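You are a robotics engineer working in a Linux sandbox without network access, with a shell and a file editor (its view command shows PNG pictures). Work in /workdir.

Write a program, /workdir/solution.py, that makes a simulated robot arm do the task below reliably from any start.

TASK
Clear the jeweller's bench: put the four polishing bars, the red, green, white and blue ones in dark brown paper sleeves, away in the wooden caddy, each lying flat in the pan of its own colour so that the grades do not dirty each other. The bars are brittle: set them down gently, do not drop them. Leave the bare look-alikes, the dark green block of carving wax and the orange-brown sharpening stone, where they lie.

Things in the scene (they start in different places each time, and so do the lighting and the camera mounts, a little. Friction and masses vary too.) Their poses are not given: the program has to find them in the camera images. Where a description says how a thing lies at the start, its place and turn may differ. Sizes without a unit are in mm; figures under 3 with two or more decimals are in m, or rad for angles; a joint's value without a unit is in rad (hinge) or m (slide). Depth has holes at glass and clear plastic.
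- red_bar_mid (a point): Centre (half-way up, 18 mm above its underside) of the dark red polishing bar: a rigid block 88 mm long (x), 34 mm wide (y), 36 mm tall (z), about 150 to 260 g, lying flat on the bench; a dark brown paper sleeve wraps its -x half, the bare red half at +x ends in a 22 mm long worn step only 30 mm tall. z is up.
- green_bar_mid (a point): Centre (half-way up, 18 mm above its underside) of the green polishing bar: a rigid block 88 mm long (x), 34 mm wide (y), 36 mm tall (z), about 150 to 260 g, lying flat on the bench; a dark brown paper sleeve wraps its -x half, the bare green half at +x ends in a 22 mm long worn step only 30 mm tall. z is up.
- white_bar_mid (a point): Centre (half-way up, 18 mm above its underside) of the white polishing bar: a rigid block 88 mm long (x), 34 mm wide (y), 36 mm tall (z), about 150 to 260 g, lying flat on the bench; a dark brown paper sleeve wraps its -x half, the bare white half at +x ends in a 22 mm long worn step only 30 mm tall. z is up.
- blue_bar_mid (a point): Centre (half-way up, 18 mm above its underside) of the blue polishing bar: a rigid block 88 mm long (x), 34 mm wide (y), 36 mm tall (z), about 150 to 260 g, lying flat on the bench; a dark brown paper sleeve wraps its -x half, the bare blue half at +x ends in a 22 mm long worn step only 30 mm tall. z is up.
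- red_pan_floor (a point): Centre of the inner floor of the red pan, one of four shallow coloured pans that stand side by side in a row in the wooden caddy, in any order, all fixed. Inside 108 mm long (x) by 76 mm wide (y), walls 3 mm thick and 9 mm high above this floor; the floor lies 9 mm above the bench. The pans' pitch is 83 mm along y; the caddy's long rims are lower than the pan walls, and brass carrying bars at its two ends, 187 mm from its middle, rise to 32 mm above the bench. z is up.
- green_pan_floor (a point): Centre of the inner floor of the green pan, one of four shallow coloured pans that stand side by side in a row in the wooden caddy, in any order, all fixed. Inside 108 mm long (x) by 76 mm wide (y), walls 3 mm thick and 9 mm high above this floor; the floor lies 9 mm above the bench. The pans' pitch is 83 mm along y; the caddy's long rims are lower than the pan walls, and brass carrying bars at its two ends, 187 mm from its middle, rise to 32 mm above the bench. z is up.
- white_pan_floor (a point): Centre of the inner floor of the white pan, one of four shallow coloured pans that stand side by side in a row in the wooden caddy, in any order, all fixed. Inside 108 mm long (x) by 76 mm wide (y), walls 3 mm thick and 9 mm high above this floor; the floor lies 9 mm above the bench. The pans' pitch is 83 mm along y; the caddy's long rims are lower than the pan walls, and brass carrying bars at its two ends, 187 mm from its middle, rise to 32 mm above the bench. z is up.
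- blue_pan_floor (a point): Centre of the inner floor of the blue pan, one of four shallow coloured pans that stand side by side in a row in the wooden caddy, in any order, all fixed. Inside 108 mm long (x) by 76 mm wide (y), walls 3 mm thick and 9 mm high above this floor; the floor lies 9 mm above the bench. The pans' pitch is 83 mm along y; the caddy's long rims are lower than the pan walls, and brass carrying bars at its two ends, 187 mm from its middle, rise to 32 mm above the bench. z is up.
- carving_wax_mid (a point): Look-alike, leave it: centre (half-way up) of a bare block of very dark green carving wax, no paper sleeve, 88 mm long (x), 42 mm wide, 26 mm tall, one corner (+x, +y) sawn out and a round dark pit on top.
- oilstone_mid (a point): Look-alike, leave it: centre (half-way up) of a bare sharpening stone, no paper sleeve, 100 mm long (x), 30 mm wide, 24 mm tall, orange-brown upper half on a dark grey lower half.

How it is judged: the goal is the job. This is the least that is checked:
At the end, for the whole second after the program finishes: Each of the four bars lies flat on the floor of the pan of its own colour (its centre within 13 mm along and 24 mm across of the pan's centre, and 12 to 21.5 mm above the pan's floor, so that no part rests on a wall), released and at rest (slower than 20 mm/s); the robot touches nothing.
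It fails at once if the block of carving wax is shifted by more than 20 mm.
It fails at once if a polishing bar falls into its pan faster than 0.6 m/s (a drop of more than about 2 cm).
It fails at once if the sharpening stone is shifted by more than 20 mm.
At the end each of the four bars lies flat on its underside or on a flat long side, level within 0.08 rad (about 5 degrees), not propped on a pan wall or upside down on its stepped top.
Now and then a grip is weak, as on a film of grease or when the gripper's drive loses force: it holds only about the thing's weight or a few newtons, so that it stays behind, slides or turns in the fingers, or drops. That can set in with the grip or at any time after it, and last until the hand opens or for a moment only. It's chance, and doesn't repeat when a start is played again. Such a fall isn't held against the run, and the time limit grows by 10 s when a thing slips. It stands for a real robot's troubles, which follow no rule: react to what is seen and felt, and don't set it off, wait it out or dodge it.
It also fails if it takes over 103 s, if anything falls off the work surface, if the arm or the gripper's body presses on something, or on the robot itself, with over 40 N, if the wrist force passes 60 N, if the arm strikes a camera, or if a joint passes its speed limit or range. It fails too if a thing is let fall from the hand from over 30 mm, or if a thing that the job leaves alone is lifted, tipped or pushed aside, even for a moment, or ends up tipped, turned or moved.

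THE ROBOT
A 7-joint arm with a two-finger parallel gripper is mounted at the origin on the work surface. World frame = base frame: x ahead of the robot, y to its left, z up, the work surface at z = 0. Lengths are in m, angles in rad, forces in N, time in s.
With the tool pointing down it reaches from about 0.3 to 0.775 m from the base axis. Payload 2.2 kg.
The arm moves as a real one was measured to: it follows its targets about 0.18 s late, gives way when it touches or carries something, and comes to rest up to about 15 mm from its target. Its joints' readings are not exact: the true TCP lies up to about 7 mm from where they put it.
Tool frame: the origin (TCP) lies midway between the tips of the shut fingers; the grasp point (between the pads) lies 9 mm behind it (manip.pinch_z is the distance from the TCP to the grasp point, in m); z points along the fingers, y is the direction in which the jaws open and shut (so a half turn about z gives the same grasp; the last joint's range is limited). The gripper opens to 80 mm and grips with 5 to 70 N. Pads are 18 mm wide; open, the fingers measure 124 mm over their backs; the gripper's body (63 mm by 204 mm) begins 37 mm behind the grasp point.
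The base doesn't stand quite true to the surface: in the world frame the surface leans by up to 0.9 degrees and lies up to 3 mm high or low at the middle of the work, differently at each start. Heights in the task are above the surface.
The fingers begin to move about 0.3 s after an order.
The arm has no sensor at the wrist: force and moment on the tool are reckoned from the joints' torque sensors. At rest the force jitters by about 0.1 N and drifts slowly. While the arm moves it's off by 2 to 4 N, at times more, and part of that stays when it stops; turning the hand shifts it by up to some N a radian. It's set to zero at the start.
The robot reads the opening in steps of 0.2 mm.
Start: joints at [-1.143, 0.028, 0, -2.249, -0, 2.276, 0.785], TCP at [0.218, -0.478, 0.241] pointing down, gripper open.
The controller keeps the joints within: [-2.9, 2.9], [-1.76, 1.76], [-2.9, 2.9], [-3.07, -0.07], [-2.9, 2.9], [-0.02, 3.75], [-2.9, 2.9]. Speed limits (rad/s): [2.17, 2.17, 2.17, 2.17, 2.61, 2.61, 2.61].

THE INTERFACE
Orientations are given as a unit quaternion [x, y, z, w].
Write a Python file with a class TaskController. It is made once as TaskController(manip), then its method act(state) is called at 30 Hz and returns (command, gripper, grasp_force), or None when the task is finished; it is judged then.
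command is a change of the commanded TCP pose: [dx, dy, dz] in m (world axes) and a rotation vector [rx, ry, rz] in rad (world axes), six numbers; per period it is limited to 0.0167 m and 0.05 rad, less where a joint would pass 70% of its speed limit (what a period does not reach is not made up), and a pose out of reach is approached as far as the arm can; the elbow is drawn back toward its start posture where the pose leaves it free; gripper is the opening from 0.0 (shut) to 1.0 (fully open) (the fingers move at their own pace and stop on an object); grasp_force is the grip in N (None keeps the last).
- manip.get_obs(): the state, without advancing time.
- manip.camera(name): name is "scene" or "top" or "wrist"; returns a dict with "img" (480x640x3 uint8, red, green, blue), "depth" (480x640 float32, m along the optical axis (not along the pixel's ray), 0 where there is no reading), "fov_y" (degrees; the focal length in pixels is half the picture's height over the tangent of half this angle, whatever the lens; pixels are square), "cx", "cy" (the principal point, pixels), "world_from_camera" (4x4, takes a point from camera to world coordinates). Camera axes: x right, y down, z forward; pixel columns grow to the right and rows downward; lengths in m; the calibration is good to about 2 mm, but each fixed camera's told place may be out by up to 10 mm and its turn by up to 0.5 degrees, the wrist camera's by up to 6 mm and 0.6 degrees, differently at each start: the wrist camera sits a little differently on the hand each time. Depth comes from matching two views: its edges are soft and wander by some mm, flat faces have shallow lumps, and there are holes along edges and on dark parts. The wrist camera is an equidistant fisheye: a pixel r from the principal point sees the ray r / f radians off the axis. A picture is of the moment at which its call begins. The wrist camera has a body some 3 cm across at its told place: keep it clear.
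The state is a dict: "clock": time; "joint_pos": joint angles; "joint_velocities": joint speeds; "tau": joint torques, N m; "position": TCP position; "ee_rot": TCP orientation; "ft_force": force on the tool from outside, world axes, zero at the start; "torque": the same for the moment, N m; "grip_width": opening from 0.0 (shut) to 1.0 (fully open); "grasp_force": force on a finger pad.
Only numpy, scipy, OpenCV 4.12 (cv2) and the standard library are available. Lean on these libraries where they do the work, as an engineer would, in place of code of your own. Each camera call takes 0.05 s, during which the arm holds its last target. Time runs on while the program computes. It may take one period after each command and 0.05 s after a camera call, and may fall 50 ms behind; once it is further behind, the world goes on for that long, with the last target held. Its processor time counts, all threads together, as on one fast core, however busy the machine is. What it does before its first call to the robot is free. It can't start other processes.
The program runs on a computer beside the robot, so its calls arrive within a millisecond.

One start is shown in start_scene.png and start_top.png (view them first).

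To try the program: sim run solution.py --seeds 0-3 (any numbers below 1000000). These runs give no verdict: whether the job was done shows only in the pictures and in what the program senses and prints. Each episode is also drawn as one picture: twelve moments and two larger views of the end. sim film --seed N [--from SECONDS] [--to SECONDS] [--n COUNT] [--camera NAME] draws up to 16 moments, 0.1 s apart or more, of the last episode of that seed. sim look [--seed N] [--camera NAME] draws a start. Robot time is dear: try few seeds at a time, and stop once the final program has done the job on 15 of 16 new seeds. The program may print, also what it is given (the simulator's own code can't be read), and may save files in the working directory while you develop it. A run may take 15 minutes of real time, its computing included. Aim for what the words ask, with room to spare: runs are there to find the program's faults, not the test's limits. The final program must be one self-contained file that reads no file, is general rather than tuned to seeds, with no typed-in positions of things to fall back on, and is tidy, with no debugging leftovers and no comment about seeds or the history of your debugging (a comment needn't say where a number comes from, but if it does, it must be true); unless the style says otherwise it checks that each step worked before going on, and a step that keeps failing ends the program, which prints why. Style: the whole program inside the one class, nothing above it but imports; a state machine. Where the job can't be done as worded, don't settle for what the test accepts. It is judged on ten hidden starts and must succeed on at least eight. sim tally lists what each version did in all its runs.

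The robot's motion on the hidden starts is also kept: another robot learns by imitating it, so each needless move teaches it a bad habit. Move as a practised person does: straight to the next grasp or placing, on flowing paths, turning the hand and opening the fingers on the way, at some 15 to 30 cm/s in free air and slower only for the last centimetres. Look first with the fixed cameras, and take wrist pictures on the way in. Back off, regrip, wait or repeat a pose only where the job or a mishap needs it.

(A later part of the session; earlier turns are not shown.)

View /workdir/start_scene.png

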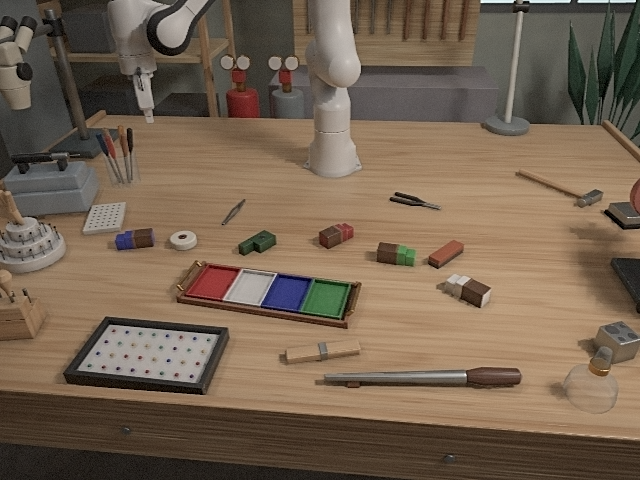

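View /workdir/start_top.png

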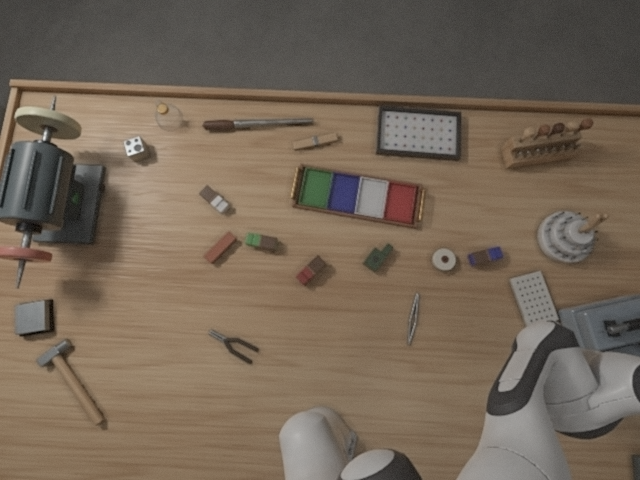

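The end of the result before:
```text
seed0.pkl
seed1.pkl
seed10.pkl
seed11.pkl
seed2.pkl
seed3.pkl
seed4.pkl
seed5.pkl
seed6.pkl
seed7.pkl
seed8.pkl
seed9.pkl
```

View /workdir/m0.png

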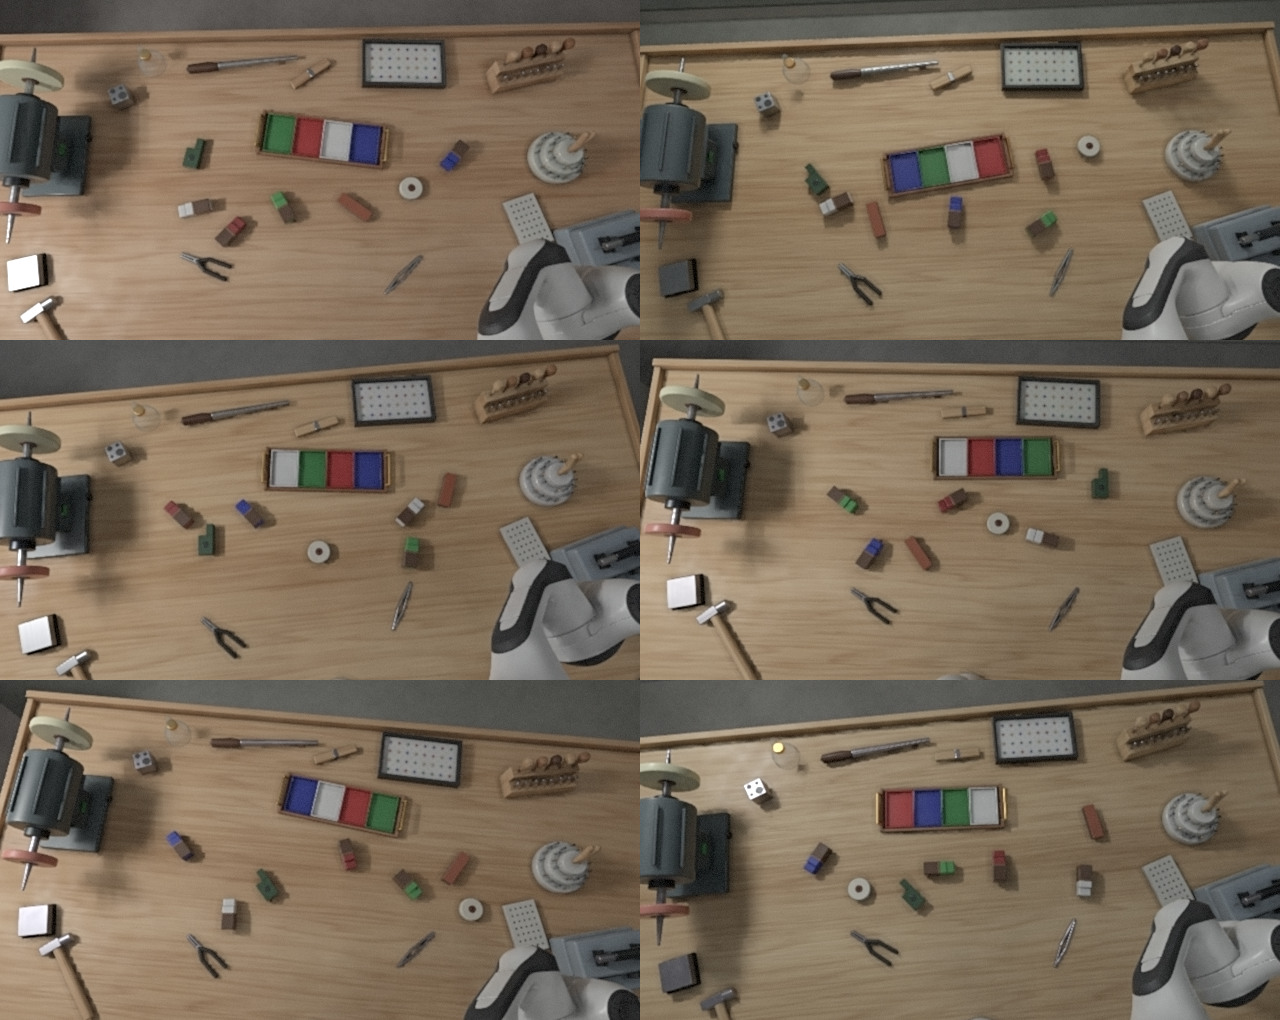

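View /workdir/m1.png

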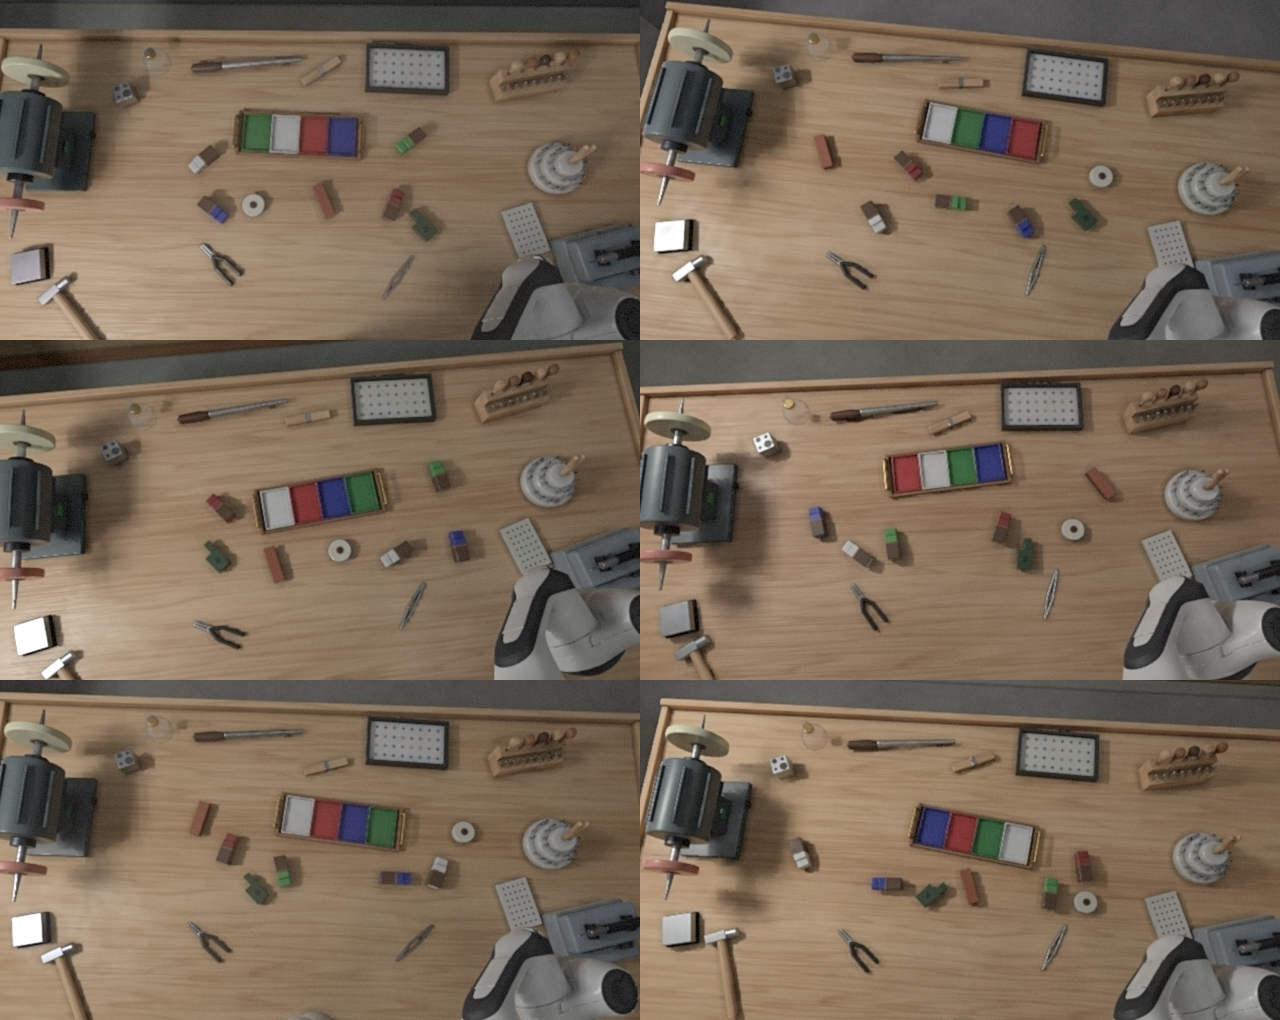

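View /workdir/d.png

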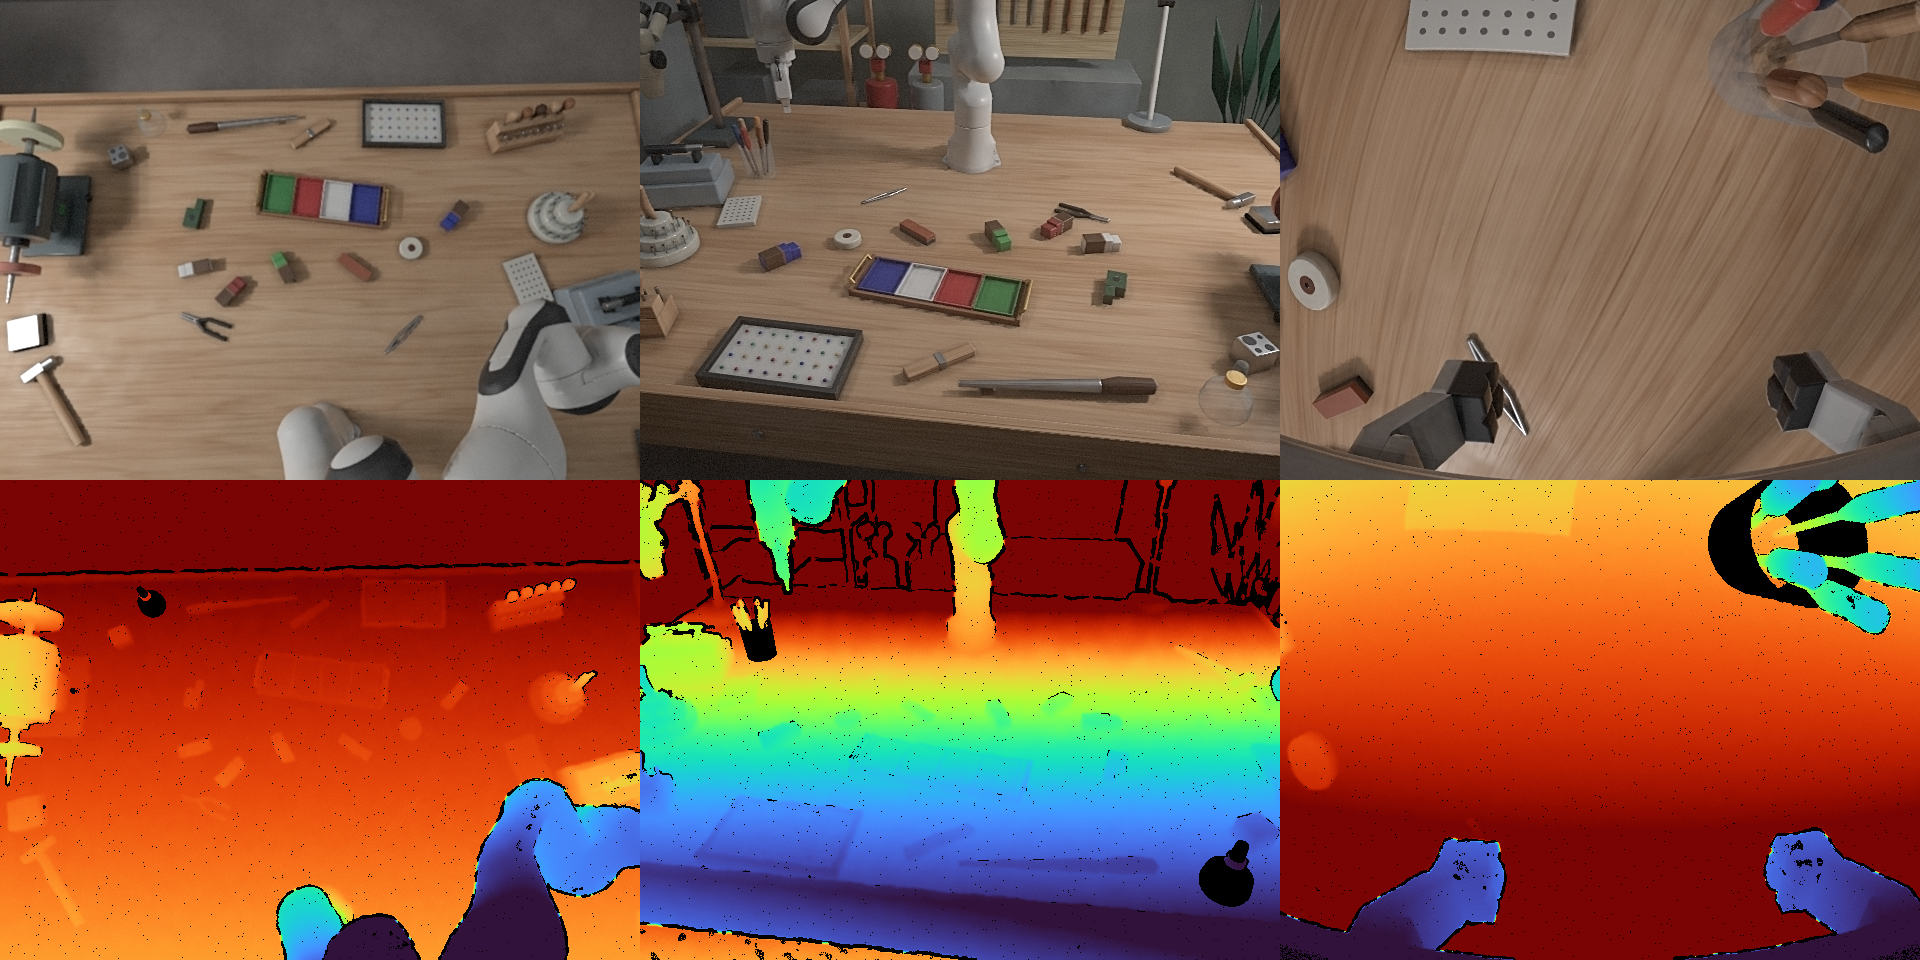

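```bash
cd /workdir; cat > lib.py <<'E'
import pickle,cv2,numpy as np
from scipy.spatial.transform import Rotation as R
def cloud(c,fish=False):
    h,w=c['depth'].shape
    f=h/2/np.tan(np.radians(c['fov_y'])/2)
    u,v=np.meshgrid((np.arange(w)-c['cx'])/f,(np.arange(h)-c['cy'])/f)
    if fish:
        r=np.hypot(u,v)+1e-9; k=np.tan(r)/r; u=u*k; v=v*k
    z=c['depth']; P=np.stack([u*z,v*z,z],-1)
    T=c['world_from_camera']
    return P@T[:3,:3].T+T[:3,3], z>0
def plane(P):
    A=np.c_[P[:,:2],np.ones(len(P))]; m=np.abs(P[:,2]-np.median(P[:,2]))<.02
    for t in(.008,.004,.003,.003):
        c=np.linalg.lstsq(A[m],P[m,2],rcond=None)[0]; m=np.abs(A@c-P[:,2])<t
    return c,(A@c-P[:,2])[m].std()
E
python3 - <<'E'
from lib import *
np.set_printoptions(precision=4,suppress=True)
o=[]
for i in range(12):
  d=pickle.load(open(f'data/seed{i}.pkl','rb'))
  for n in('top','scene','wrist'):
    P,ok=cloud(d[n],n=='wrist')
    m=ok&(P[...,0]>.25)&(P[...,0]<.8)&(abs(P[...,1])<.45) if n!='wrist' else ok&(P[...,2]<.03)
    c,s=plane(P[m]); print(i,n,c,round(s,4),'z mid',round(c@[.5,0,1],4))
    if n!='wrist' and i in(0,1):
      H=P[...,2]-P[...,0]*c[0]-P[...,1]*c[1]-c[2]
      im=cv2.applyColorMap(np.clip((H+.005)/.05*255,0,255).astype('u1'),cv2.COLORMAP_TURBO); im[~ok]=0
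      sl=np.s_[150:330,150:500] if n=='top' else np.s_[180:360,130:480]
      o.append(np.hstack([cv2.resize(x[sl],None,fx=2.6,fy=2.6,interpolation=cv2.INTER_NEAREST) for x in(d[n]['img'][...,::-1],im)]))
  s=d['s']; T=np.eye(4); T[:3,:3]=R.from_quat(s['ee_rot']).as_matrix(); T[:3,3]=s['position']
  if i<2: print(np.linalg.inv(T)@d['wrist']['world_from_camera'])
cv2.imwrite('d.png',np.vstack(o))
o=[pickle.load(open(f'data/seed{i}.pkl','rb'))['wrist']['img'][300:,:,::-1] for i in range(12)]
cv2.imwrite('m0.png',np.vstack([np.hstack(o[i*2:i*2+2]) for i in range(6)]))
E
```

View /workdir/d.png

View /workdir/m0.png

```text
0 top [-0.0013  0.0103  0.0118] 0.0016 z mid 0.0112
0 scene [-0.0065  0.0142  0.0152] 0.0015 z mid 0.012
0 wrist [-0.0018 -0.0044  0.0019] 0.0008 z mid 0.001
[[-0.0003 -0.9422 -0.3352  0.0724]
 [ 1.     -0.0003 -0.0001 -0.0079]
 [ 0.     -0.3352  0.9422 -0.0924]
 [ 0.      0.      0.      1.    ]]
1 top [-0.0153  0.0067  0.0025] 0.0016 z mid -0.0051
1 scene [-0.0118  0.004  -0.0014] 0.0014 z mid -0.0073
1 wrist [-0.0197 -0.0154  0.0056] 0.0008 z mid -0.0043
[[-0.0003 -0.9422 -0.3352  0.0724]
 [ 1.     -0.0003 -0.0001 -0.0079]
 [ 0.     -0.3352  0.9422 -0.0924]
 [ 0.      0.      0.      1.    ]]
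2 top [ 0.0067  0.0115 -0.0005] 0.0016 z mid 0.0028
2 scene [ 0.0028  0.0179 -0.0077] 0.0015 z mid -0.0063
2 wrist [-0.0103 -0.0099 -0.0051] 0.0008 z mid -0.0103
3 top [ 0.0143 -0.0018 -0.0081] 0.0016 z mid -0.001
3 scene [ 0.0185  0.0006 -0.0156] 0.0015 z mid -0.0063
3 wrist [ 0.0094 -0.0091 -0.0103] 0.0008 z mid -0.0056
4 top [-0.0102 -0.0026  0.0028] 0.0016 z mid -0.0023
4 scene [-0.0122 -0.0028  0.0166] 0.0015 z mid 0.0105
4 wrist [-0.0162 -0.017   0.0008] 0.0008 z mid -0.0073
5 top [-0.0005  0.0137 -0.0048] 0.0016 z mid -0.005
5 scene [-0.0043  0.009   0.0063] 0.0014 z mid 0.0042
5 wrist [-0.0097 -0.0058 -0.0073] 0.0008 z mid -0.0122
6 top [-0.0091 -0.0034  0.009 ] 0.0016 z mid 0.0045
6 scene [-0.0078  0.003   0.0082] 0.0014 z mid 0.0043
6 wrist [-0.0174 -0.0111  0.0099] 0.0007 z mid 0.0012
7 top [ 0.0133  0.0115 -0.0064] 0.0016 z mid 0.0002
7 scene [0.0023 0.0144 0.0031] 0.0014 z mid 0.0043
7 wrist [-0.0054 -0.0011 -0.0005] 0.0008 z mid -0.0032
8 top [-0.0048 -0.0018  0.0054] 0.0016 z mid 0.003
8 scene [-0.0003 -0.0082 -0.009 ] 0.0015 z mid -0.0092
8 wrist [-0.0196 -0.0198  0.0016] 0.0008 z mid -0.0082
9 top [-0.0076 -0.0061  0.0047] 0.0016 z mid 0.0009
9 scene [-0.0084  0.0012  0.0023] 0.0014 z mid -0.0019
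9 wrist [-0.0176 -0.0297  0.0003] 0.0008 z mid -0.0085
10 top [-0.0122  0.0122  0.0071] 0.0016 z mid 0.001
10 scene [-0.0056  0.0092  0.0035] 0.0014 z mid 0.0007
10 wrist [-0.014  -0.0101  0.    ] 0.0008 z mid -0.007
11 top [ 0.0005 -0.0059 -0.0008] 0.0016 z mid -0.0006
11 scene [ 0.0017 -0.0065 -0.0033] 0.0014 z mid -0.0024
11 wrist [-0.0112 -0.0249 -0.0104] 0.0008 z mid -0.016
```

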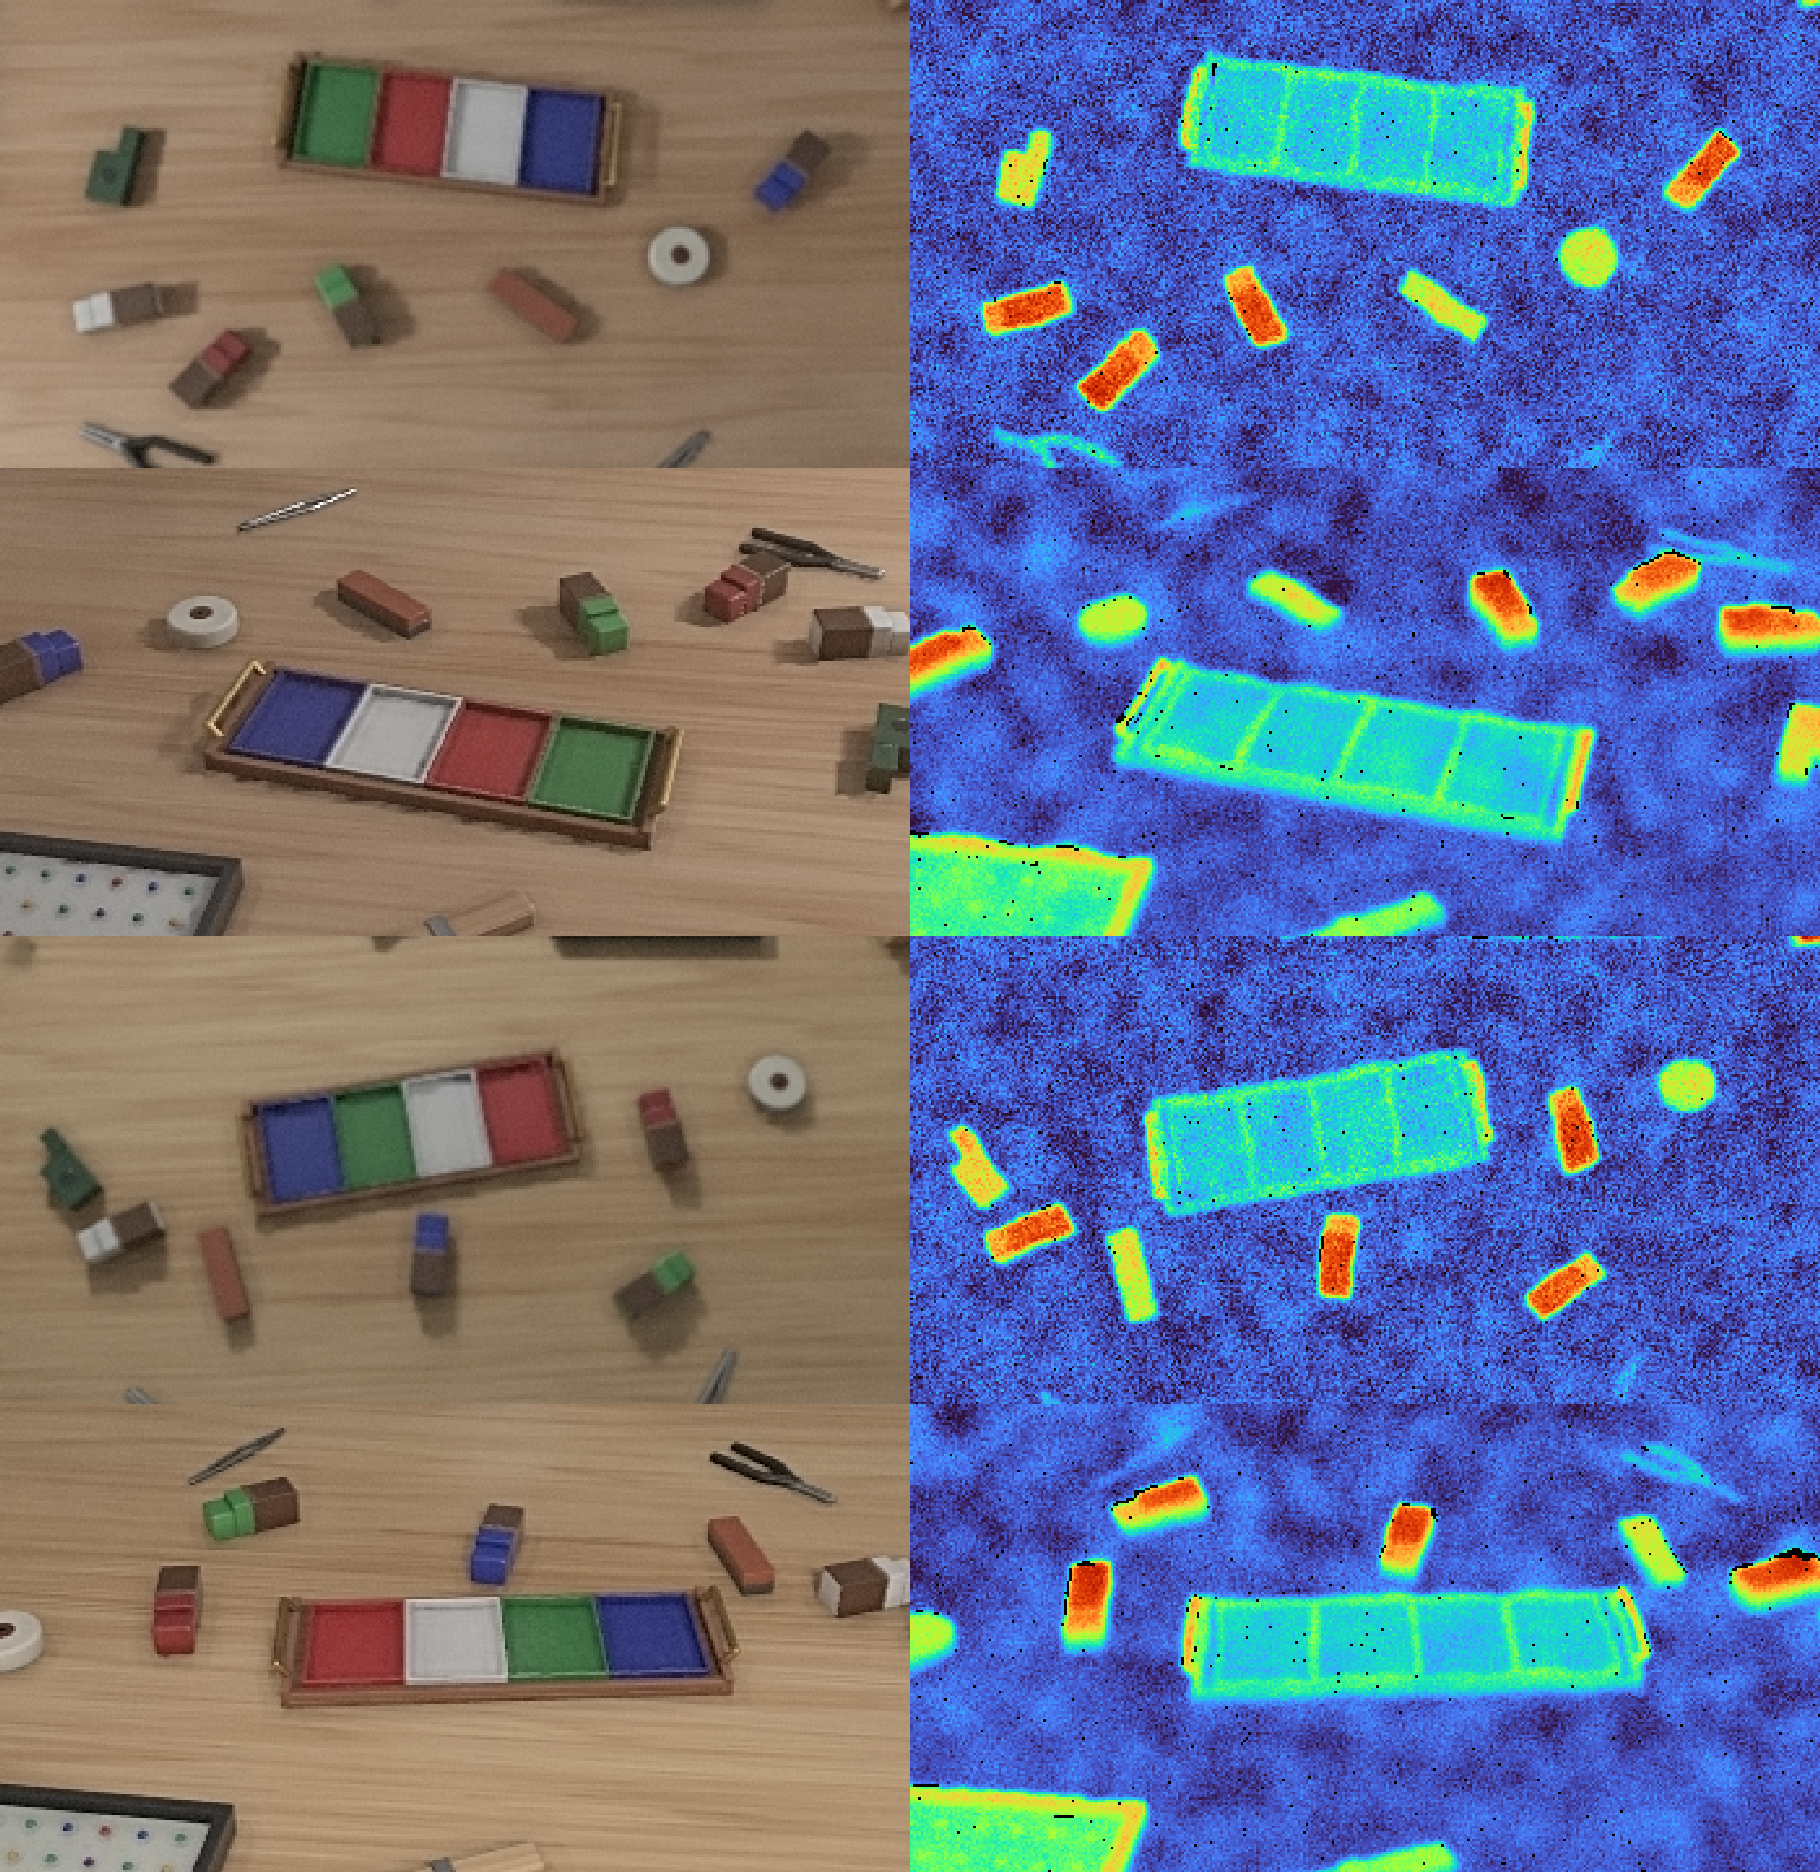

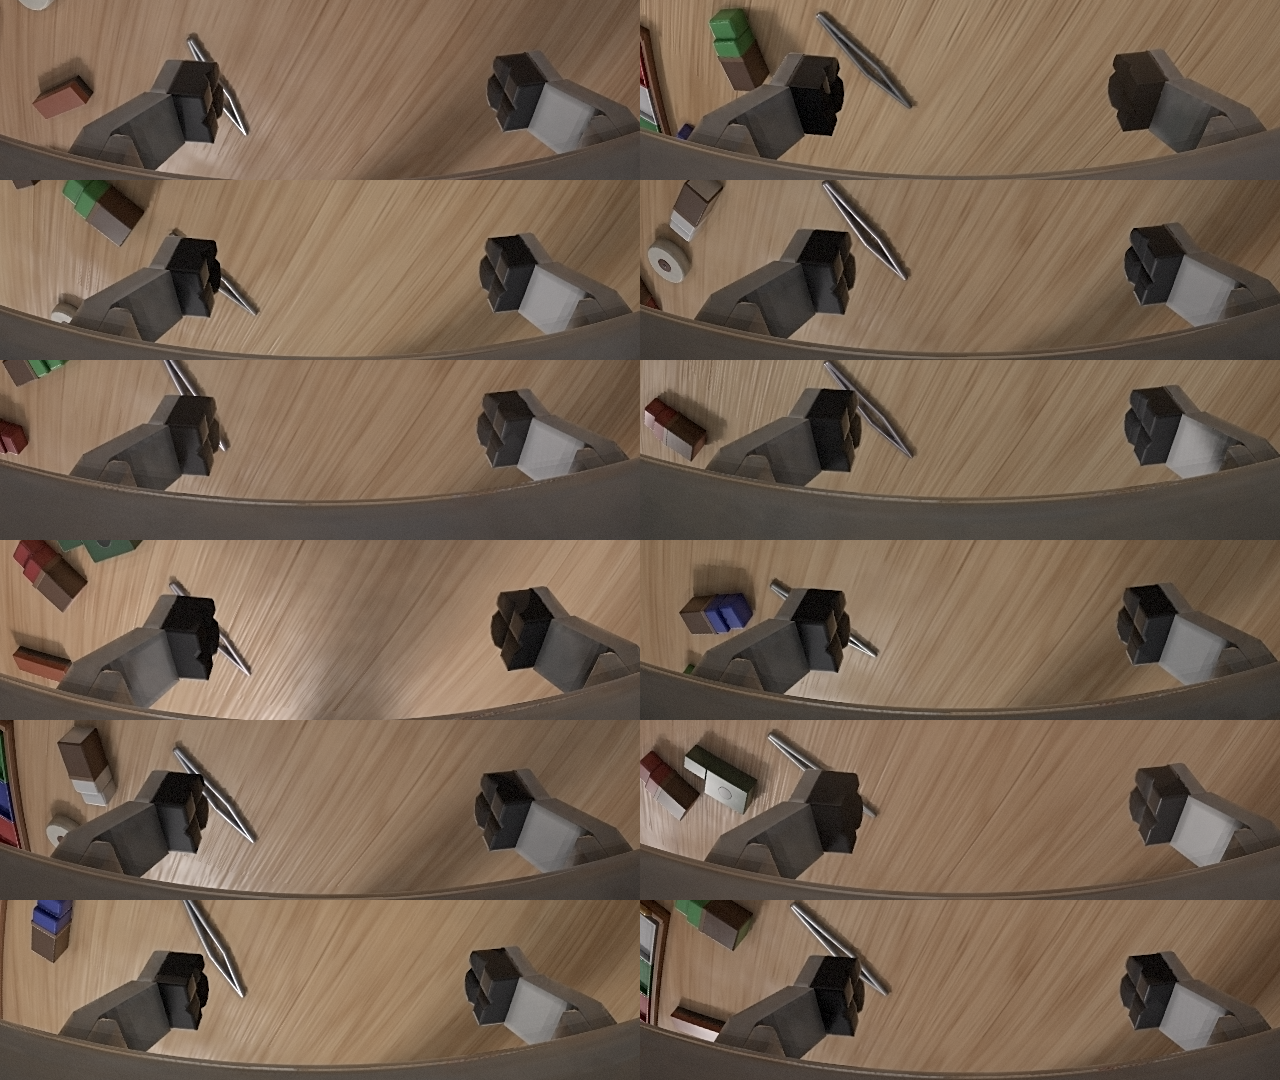

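```bash
cd /workdir; python3 -c "import matplotlib; print(matplotlib.__version__)"; python3 - <<'E'
from lib import *
np.set_printoptions(precision=1,suppress=True)
o=[]
for i in range(12):
  d=pickle.load(open(f'data/seed{i}.pkl','rb'))
  P,ok=cloud(d['wrist'],True); s=d['s']
  Q=(P-s['position'])@R.from_quat(s['ee_rot']).as_matrix()*1000
  m=ok&(abs(Q[...,0])<45)&(Q[...,2]<20)&(abs(Q[...,1])<90)
  q=Q[m]; col=d['wrist']['img'][m][:,::-1]
  if i<4:
    ims=[]
    for a,b in((1,2),(0,2),(1,0)):
      im=np.full((420,640,3),255,'u1')
      for g in range(-80,81,10):
        cv2.line(im,(320+g*4,0),(320+g*4,419),(220,220,220) if g else (0,0,255)); cv2.line(im,(0,300-(100 if b==0 else 0)+g*4),(639,300-(100 if b==0 else 0)+g*4),(220,220,220) if g else (0,0,255))
      u=np.clip((q[:,a]*4+320).astype(int),0,639); v=np.clip((q[:,b]*4+300-(100 if b==0 else 0)).astype(int),0,419)
      im[v,u]=col; ims.append(im)
    o.append(np.hstack(ims))
cv2.imwrite('d.png',np.vstack(o))
E
```

View /workdir/d.png

```text
Traceback (most recent call last):
  File "<string>", line 1, in <module>
    import matplotlib; print(matplotlib.__version__)
    ^^^^^^^^^^^^^^^^^
ModuleNotFoundError: No module named 'matplotlib'
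```

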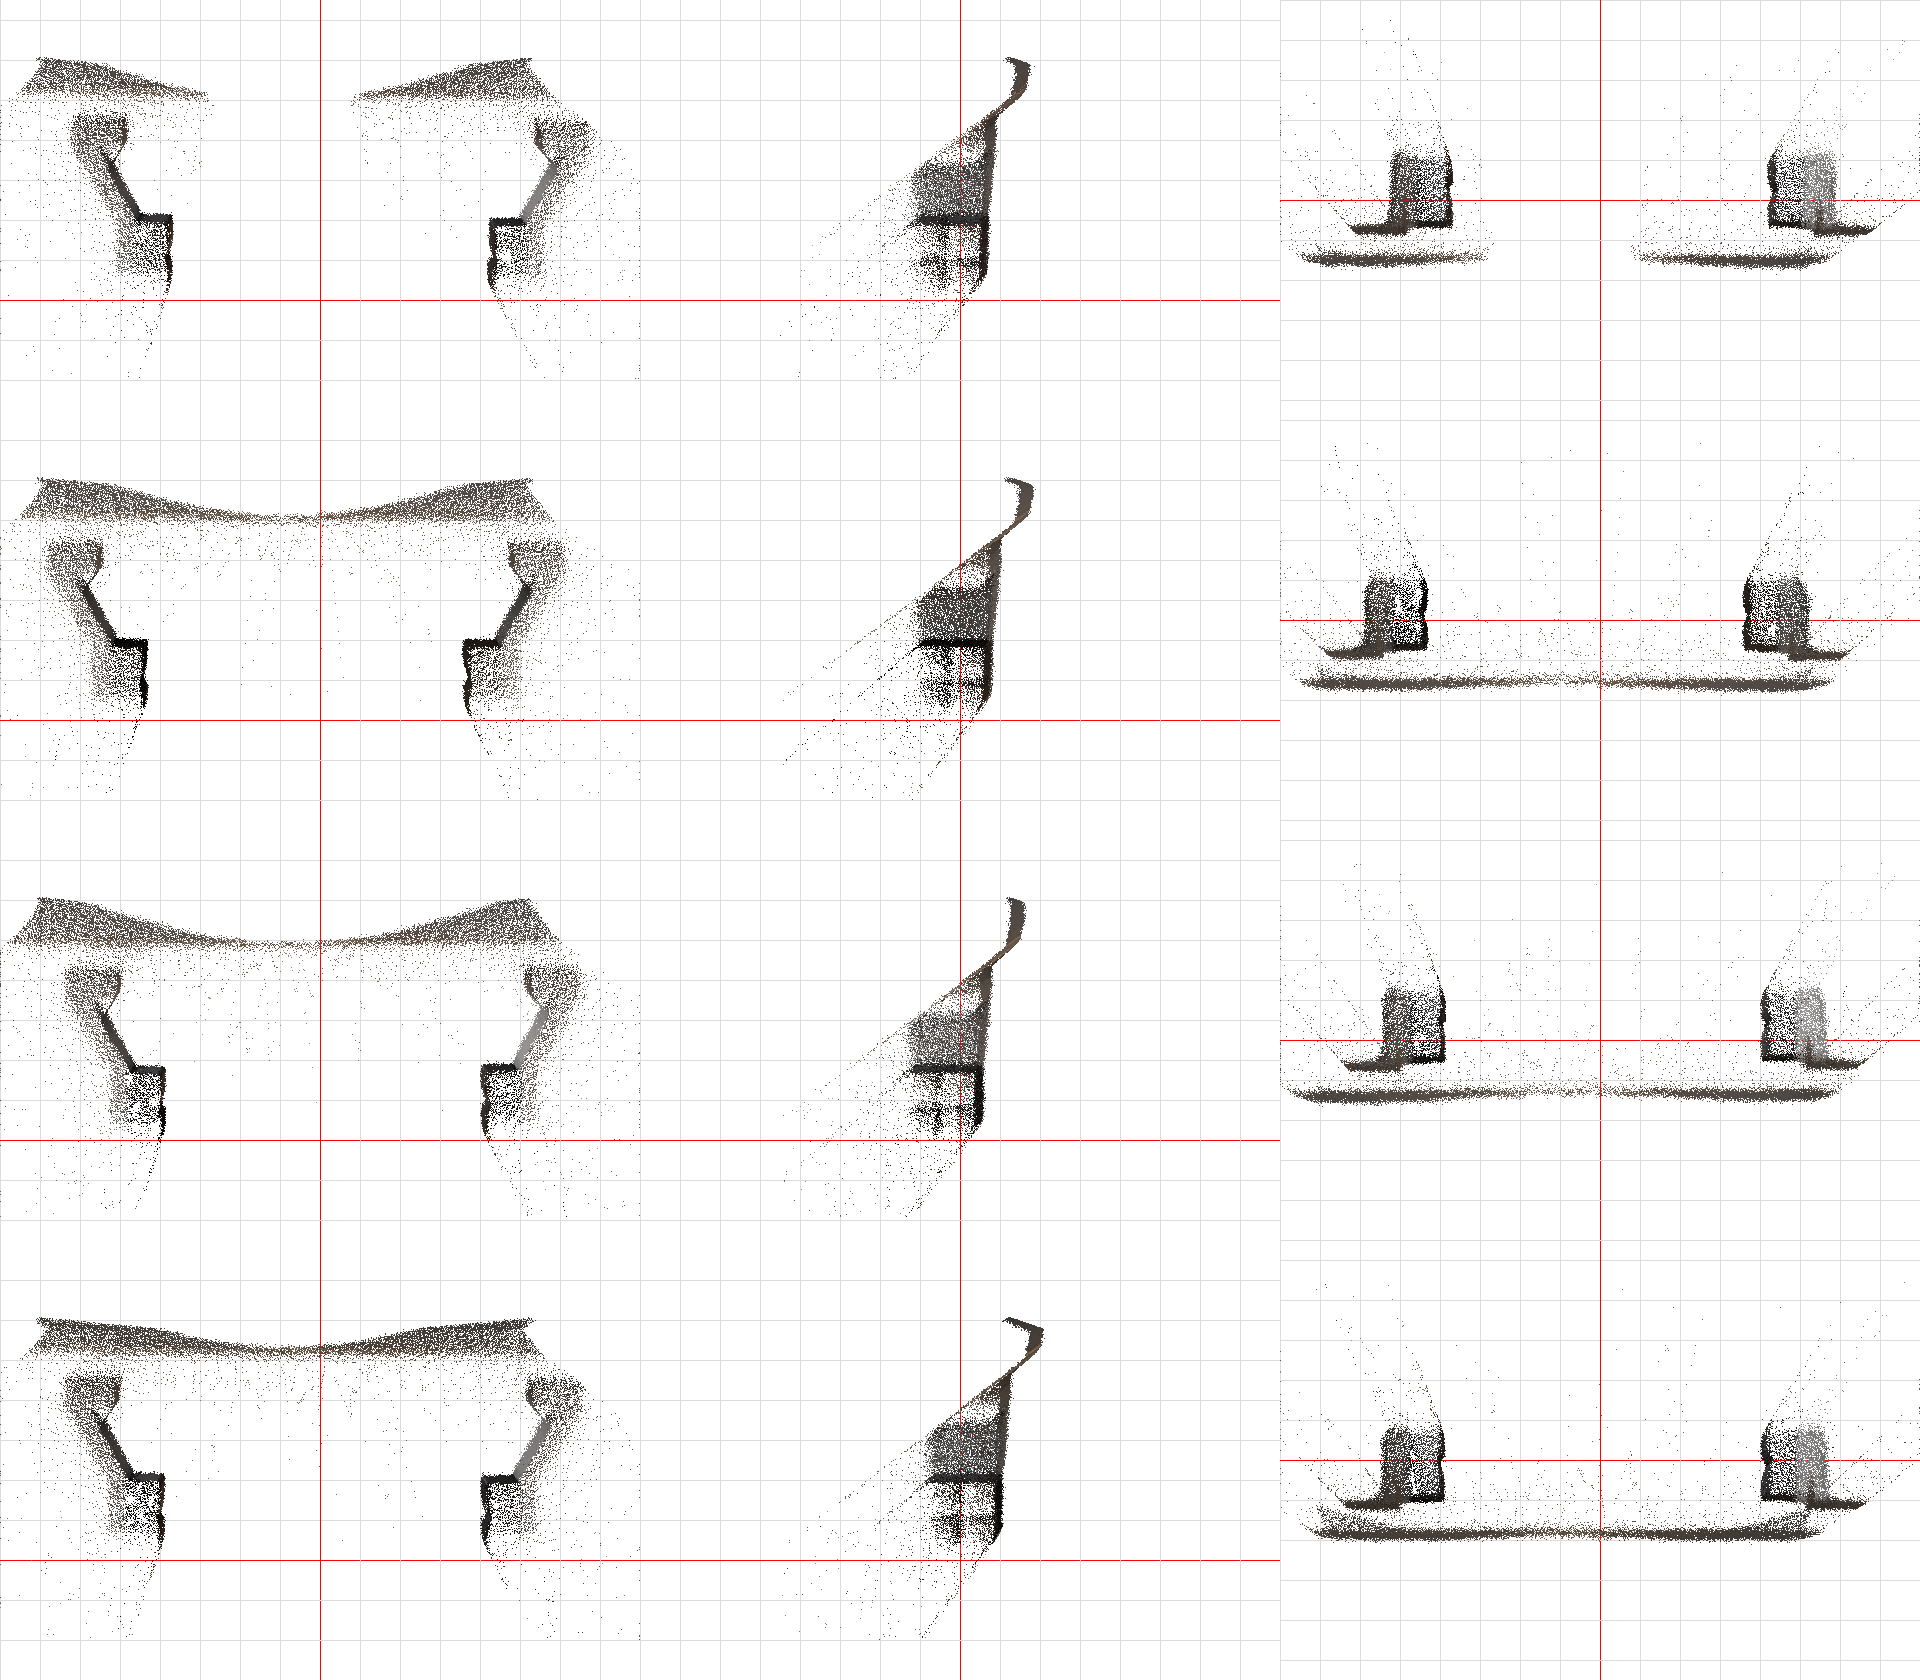

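```bash
cd /workdir; cat > t1.py <<'E'
from lib import *
np.set_printoptions(precision=1,suppress=True,linewidth=200)
def mode(v,w=.001):
    h,e=np.histogram(v,np.arange(v.min()-w,v.max()+2*w,w/2)); c=e[np.argmax(np.convolve(h,[1,2,1],'same'))]+w/4
    for _ in range(2): c=np.median(v[abs(v-c)<1.5*w])
    return c
A=[]
for i in range(12):
  d=pickle.load(open(f'data/seed{i}.pkl','rb'))
  P,ok=cloud(d['wrist'],True); s=d['s']
  Q=((P-s['position'])@R.from_quat(s['ee_rot']).as_matrix())[ok]
  r=[]
  for sg in(1,-1):
    q=Q[(abs(Q[:,0])<.02)&(abs(Q[:,2]+.012)<.018)&(abs(sg*Q[:,1]-.045)<.018)]
    x=mode(q[:,0]); b=q[(q[:,0]<x-.003)&(q[:,0]>x-.015)]
    z=mode(b[:,2]); y=mode(b[b[:,2]>z+.003,1]); r.append([x,y,z])
  r=np.array(r); print(i,r.ravel()*1000,r.mean(0)*1000); A.append(r.mean(0))
  c=d['top'];P,ok=cloud(c)
  reg=ok&(P[...,0]>.25)&(P[...,0]<.85)&(abs(P[...,1])<.55)
  pl,_=plane(P[reg]); H=P[...,2]-P[...,0]*pl[0]-P[...,1]*pl[1]-pl[2]
  n,lab=cv2.connectedComponents(cv2.morphologyEx((reg&(H>.019)).astype('u1'),cv2.MORPH_OPEN,np.ones((3,3))))
  for k in range(1,n):
    m=lab==k
    if m.sum()<100: continue
    p=P[m]; (cx,cy),(a,b),an=cv2.minAreaRect(p[:,:2].astype('f4'))
    if a<b: a,b,an=b,a,an+90
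    if not .07<a<.11 or b>.06: continue
    u=(p[:,:2]-[cx,cy])@[np.cos(np.radians(an)),np.sin(np.radians(an))]
    col=c['img'][m]
    print('    ',np.array([cx,cy,a,b,np.percentile(H[m],70)])*1000,np.median(col[u>.006],0),np.median(col[u<-.006],0))
print(np.mean(A,0)*1000,np.std(A,0)*1000)
E
python3 t1.py
```

```text
0 [  6.2  43.2 -19.5   6.1 -37.7 -20.5] [  6.1   2.8 -20. ]
     [ 808.5 -529.8   82.9   39.9   78.6] [139. 114.  92.] [112.  90.  70.]
     [602.8 361.5  83.4  44.8  25.7] [67. 79. 64.] [65. 76. 61.]
     [ 573.7 -384.9   94.4   35.2   35.7] [ 53.  55. 100.] [71. 56. 47.]
     [436.1 108.   90.   38.   35.8] [ 87. 121.  81.] [83. 68. 56.]
     [442.4 351.2  89.7  39.1  36.4] [182. 180. 176.] [92. 76. 65.]
     [431.6 -93.9  87.1  29.4  24.8] [118.  76.  61.] [118.  76.  62.]
     [374.8 251.   90.8  39.5  36.4] [88. 71. 61.] [111.  64.  60.]
1 [  7.2  36.9 -19.2   6.9 -44.  -19.3] [  7.   -3.6 -19.2]
     [ 799.4 -522.9   86.5   53.5   77.2] [130.5 111.   85. ] [91. 73. 53.]
     [ 544.8 -228.1   94.1   41.9   36.8] [102.   57.5  52. ] [71. 56. 45.]
     [530.  447.4  90.9  40.   27.2] [57. 66. 50.] [56. 67. 54.]
     [453.1 380.5  94.3  38.7  35.1] [152. 150. 144.] [77. 62. 51.]
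     [413.1  41.1  91.3  37.2  36.3] [75. 62. 53.] [ 60.  62. 101.]
     [402.6 267.8  96.6  30.2  24.9] [116.  75.  59.] [114.  74.  59.]
     [ 370.9 -203.4   86.8   34.9   35. ] [70. 58. 48.] [ 70.5 102.   67. ]
2 [  4.5  41.3 -18.1   5.1 -39.3 -17.6] [  4.8   1.  -17.9]
     [ 812.1 -529.6   72.9   40.1   78.6] [108.  87.  66.] [130. 108.  84.]
     [ 806.2 -226.1   81.1   14.3   24.8] [44.  40.  35.5] [46. 42. 38.]
     [ 572.  -378.    95.6   29.    24.4] [104.  65.  51.] [104.  64.  50.]
     [ 515.9 -259.2   96.5   34.6   36. ] [66. 52. 43.] [142. 140. 137.]
     [561.5 210.1  88.3  34.9  35.9] [ 61.  63. 109.] [78. 63. 56.]
     [576.7 414.3  92.7  36.8  35.2] [121.   74.   69.5] [90. 75. 66.]
     [493.5 338.4  81.9  39.9  26. ] [67. 77. 65.] [66. 77. 63.]
     [ 395.  -242.4   87.4   35.8   35.3] [66. 54. 45.] [67. 97. 63.]
3 [  9.5  41.5 -20.2   9.7 -39.7 -20.7] [  9.6   0.9 -20.5]
     [ 807.9 -532.6   82.8   34.6   79. ] [128. 109.  85.] [121. 102.  81.]
     [694.7 110.   76.7  15.5  28. ] [91.5 73.5 50.5] [130. 110.  82.]
     [ 608.4 -384.2   85.5   42.    26.6] [45. 54. 43.] [46. 55. 42.]
     [546.2 371.2  93.4  34.9  34.9] [88. 74. 64.] [ 82. 116.  80.]
     [549.   47.   88.6  39.9  36. ] [97.  51.5 48. ] [67. 53. 43.]
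     [ 443.6 -210.8   92.1   36.8   34. ] [146. 145. 142.] [66. 53. 44.]
     [393.5 143.8  99.1  28.5  25.3] [114.  75.  60.] [111.  73.  58.]
     [387.9 283.9  85.7  41.7  34.2] [83. 68. 59.] [ 59.5  63.  104. ]
4 [ 10.4  40.9 -13.2  10.  -39.9 -13.6] [ 10.2   0.5 -13.4]
     [ 800.7 -530.    96.5   39.9   78. ] [123.  101.   78.5] [112.  92.  72.]
     [ 795.7 -160.3   77.5   39.2   25.2] [48. 44. 41.] [43.5 40.  36. ]
     [517.3 435.3  91.1  38.1  36.2] [ 82.  85. 129.] [96. 81. 72.]
     [536.5 -57.1  93.6  37.4  35.6] [76. 61. 51.] [101.  54.  51.]
     [ 521.  -372.7   98.1   32.9   25. ] [106.  70.  57.] [107.  71.  57.]
     [423.2 173.5  85.6  41.5  27.6] [64.  73.  57.5] [59. 70. 57.]
     [ 461.3 -236.8   86.1   38.6   33.7] [75. 60. 50.] [ 75. 103.  69.]
     [330.3 265.   89.6  37.5  35.7] [171. 169. 166.] [88. 73. 63.]
5 [ 12.8  42.3 -15.3  13.4 -38.4 -15.4] [ 13.1   1.9 -15.3]
     [ 806.1 -531.9   87.    36.    78.8] [111.  96.  75.] [126. 109.  85.]
     [ 578.2 -391.6   97.3   28.3   24.2] [103.  68.  55.] [100.  66.  54.]
     [553.6 415.1  87.6  41.5  34.3] [ 72.  75. 115.] [93. 81. 74.]
     [ 473.3 -103.9   88.1   34.7   36.3] [65. 52. 43.] [97.5 54.  51. ]
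     [485.7  69.3  85.8  35.8  34.4] [77. 63. 53.] [ 72. 104.  70.]
     [ 407.  -337.5   88.3   37.4   36.2] [136.5 137.  134. ] [68. 57. 48.]
     [420.8 159.2  85.5  37.7  27.5] [58. 66. 52.] [54. 65. 53.]
     [ 254.4 -491.5  105.5    6.5  496.1] [143. 144. 142.] [139. 140. 138.]
6 [  9.4  42.8 -22.2   9.1 -38.1 -22.5] [  9.2   2.4 -22.3]
     [ 806.  -531.8   85.4   37.6   78.1] [131. 110.  88.] [122. 102.  80.]
     [ 634.7 -264.8   92.2   38.4   34.2] [ 81.  106.5  72. ] [75. 60. 49.]
     [572.  340.8  90.   46.4  34.3] [162. 160. 155.] [82. 66. 54.]
     [455.3  -9.6  95.5  27.3  25.3] [116.  78.  63.] [118.  80.  65.]
     [ 445.7 -207.2   89.6   36.9   35.2] [83. 67. 56.] [98. 59. 53.]
     [425.3 300.8  93.2  37.2  36.2] [91. 74. 62.] [ 74.  72. 113.]
     [ 388.6 -283.7   87.    40.7   26.4] [66. 69. 55.] [64. 68. 55.]
7 [  9.7  39.  -19.8   9.3 -41.7 -19.8] [  9.5  -1.3 -19.8]
     [ 807.2 -530.6   84.    38.5   78.4] [132. 109.  86.] [104.  83.  63.]
     [547.  428.7  97.7  31.6  24.2] [134.  89.  74.] [134.  89.  74.]
     [532.8 178.2  89.8  38.2  34.7] [82.  65.  55.5] [107.  58.  55.]
     [441.5  46.1  83.9  37.1  34.8] [78. 62. 53.] [ 77.5 104.5  70. ]
     [ 448.  -324.    88.5   42.4   27.9] [50. 59. 46.] [46. 56. 45.]
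     [379.5 255.4  92.2  38.9  35.9] [86. 69. 60.] [162. 160. 157.]
     [ 409.8 -157.9   88.5   39.    36.2] [72. 57. 48.] [51. 53. 96.]
8 [  7.7  38.4 -19.8   8.  -42.3 -19.3] [  7.8  -2.  -19.5]
     [ 805.2 -534.1   78.2   32.2   78.5] [133. 112.  89.] [114.  93.  72.]
     [ 794.3 -324.8   72.    18.7   24.4] [43.  40.  35.5] [42. 40. 35.]
     [ 608.3 -368.8   88.9   41.6   34.1] [71. 99. 63.] [66. 53. 42.]
     [576.1 277.6  89.2  35.7  35.7] [109.   59.   55.5] [77. 61. 51.]
     [ 397.1 -391.7   91.5   46.    35. ] [49. 50. 91.] [65. 52. 43.]
     [438.  301.2  86.3  39.1  27. ] [64. 73. 59.] [62. 73. 61.]
     [ 391.3 -210.8   93.4   36.4   36.7] [147. 145. 141.] [67. 53. 44.]
     [408.4 138.6  74.9  24.5  24.5] [116.  75.  59.] [116.  74.  59.]
9 [  9.3  43.  -20.    9.2 -37.7 -19.9] [  9.2   2.6 -20. ]
     [ 812.  -528.4   74.6   42.7   78.4] [128.  103.5  81. ] [111.   90.5  70.5]
     [ 805.6 -241.9   98.6   16.2   25.1] [46. 41. 38.] [44. 40. 36.]
     [ 614.1 -409.4   90.8   29.2   24.3] [113.  73.  59.] [111.5  72.   58. ]
     [538.8 429.6  90.6  42.   35.4] [ 97.  94. 131.] [106.  92.  84.]
     [ 498.1 -108.    90.1   37.    34.9] [75. 58. 48.] [101.  54.  49.]
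     [464.8 210.6  87.6  36.6  35.8] [ 90. 122.  83.] [85. 69. 59.]
     [ 418.3 -164.8   83.2   41.1   26.9] [49. 59. 47.] [51. 61. 47.]
     [439.8 308.5  89.7  34.3  35.9] [175. 172. 167.] [88. 72. 62.]
10 [  5.6  37.2 -15.    5.3 -43.8 -15.5] [  5.4  -3.3 -15.3]
     [ 805.8 -530.8   82.7   38.4   78.9] [129. 106.  82.] [108.5  89.   68. ]
     [ 792.5 -250.6   85.9   15.9   24.9] [46. 41. 36.] [46.5 42.  39. ]
     [605.2 356.1  93.1  28.   24.3] [128.  88.  72.] [126.  86.  70.]
     [515.7 269.1  88.8  37.3  34.1] [91. 74. 63.] [109.5  67.   59.5]
     [455.4 106.7  88.3  37.3  35.9] [81. 66. 54.] [ 84. 111.  75.]
     [ 460.8 -340.5   88.6   40.1   35. ] [69. 55. 46.] [141.  138.5 135.5]
     [ 441.9 -216.9   82.1   34.3   34.7] [73. 58. 49.] [56.  55.  88.5]
     [401.1 186.   87.4  41.3  26.4] [72. 75. 60.] [71. 75. 61.]
11 [  4.3  42.3 -16.7   4.3 -38.6 -16.1] [  4.3   1.8 -16.4]
     [842.7 349.1  87.7  15.2  28.7] [76. 59. 49.] [64.5 49.5 40. ]
     [ 795.7 -530.3   84.4   38.8   79. ] [139. 113.  86.] [116.  94.  74.]
     [496.1 494.2  92.6  39.3  36.2] [109.  95.  85.] [172.5 169.5 162.5]
     [ 503.9 -336.4   85.9   38.5   35.4] [91. 47. 43.] [66. 52. 42.]
     [428.1  -7.5  98.8  28.4  25.1] [114.  72.  56.] [111.  70.  54.]
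     [419.7 228.8  87.4  38.4  35.8] [ 65.  65. 110.] [80.  64.5 54. ]
     [ 417.7 -238.9   87.1   37.3   34.6] [68. 54. 44.] [ 72. 102.  65.]
     [403.1 100.6  85.   36.7  27.4] [58. 68. 54.] [56. 66. 52.]
[  8.    0.3 -18.3] [2.5 2.2 2.5]
```

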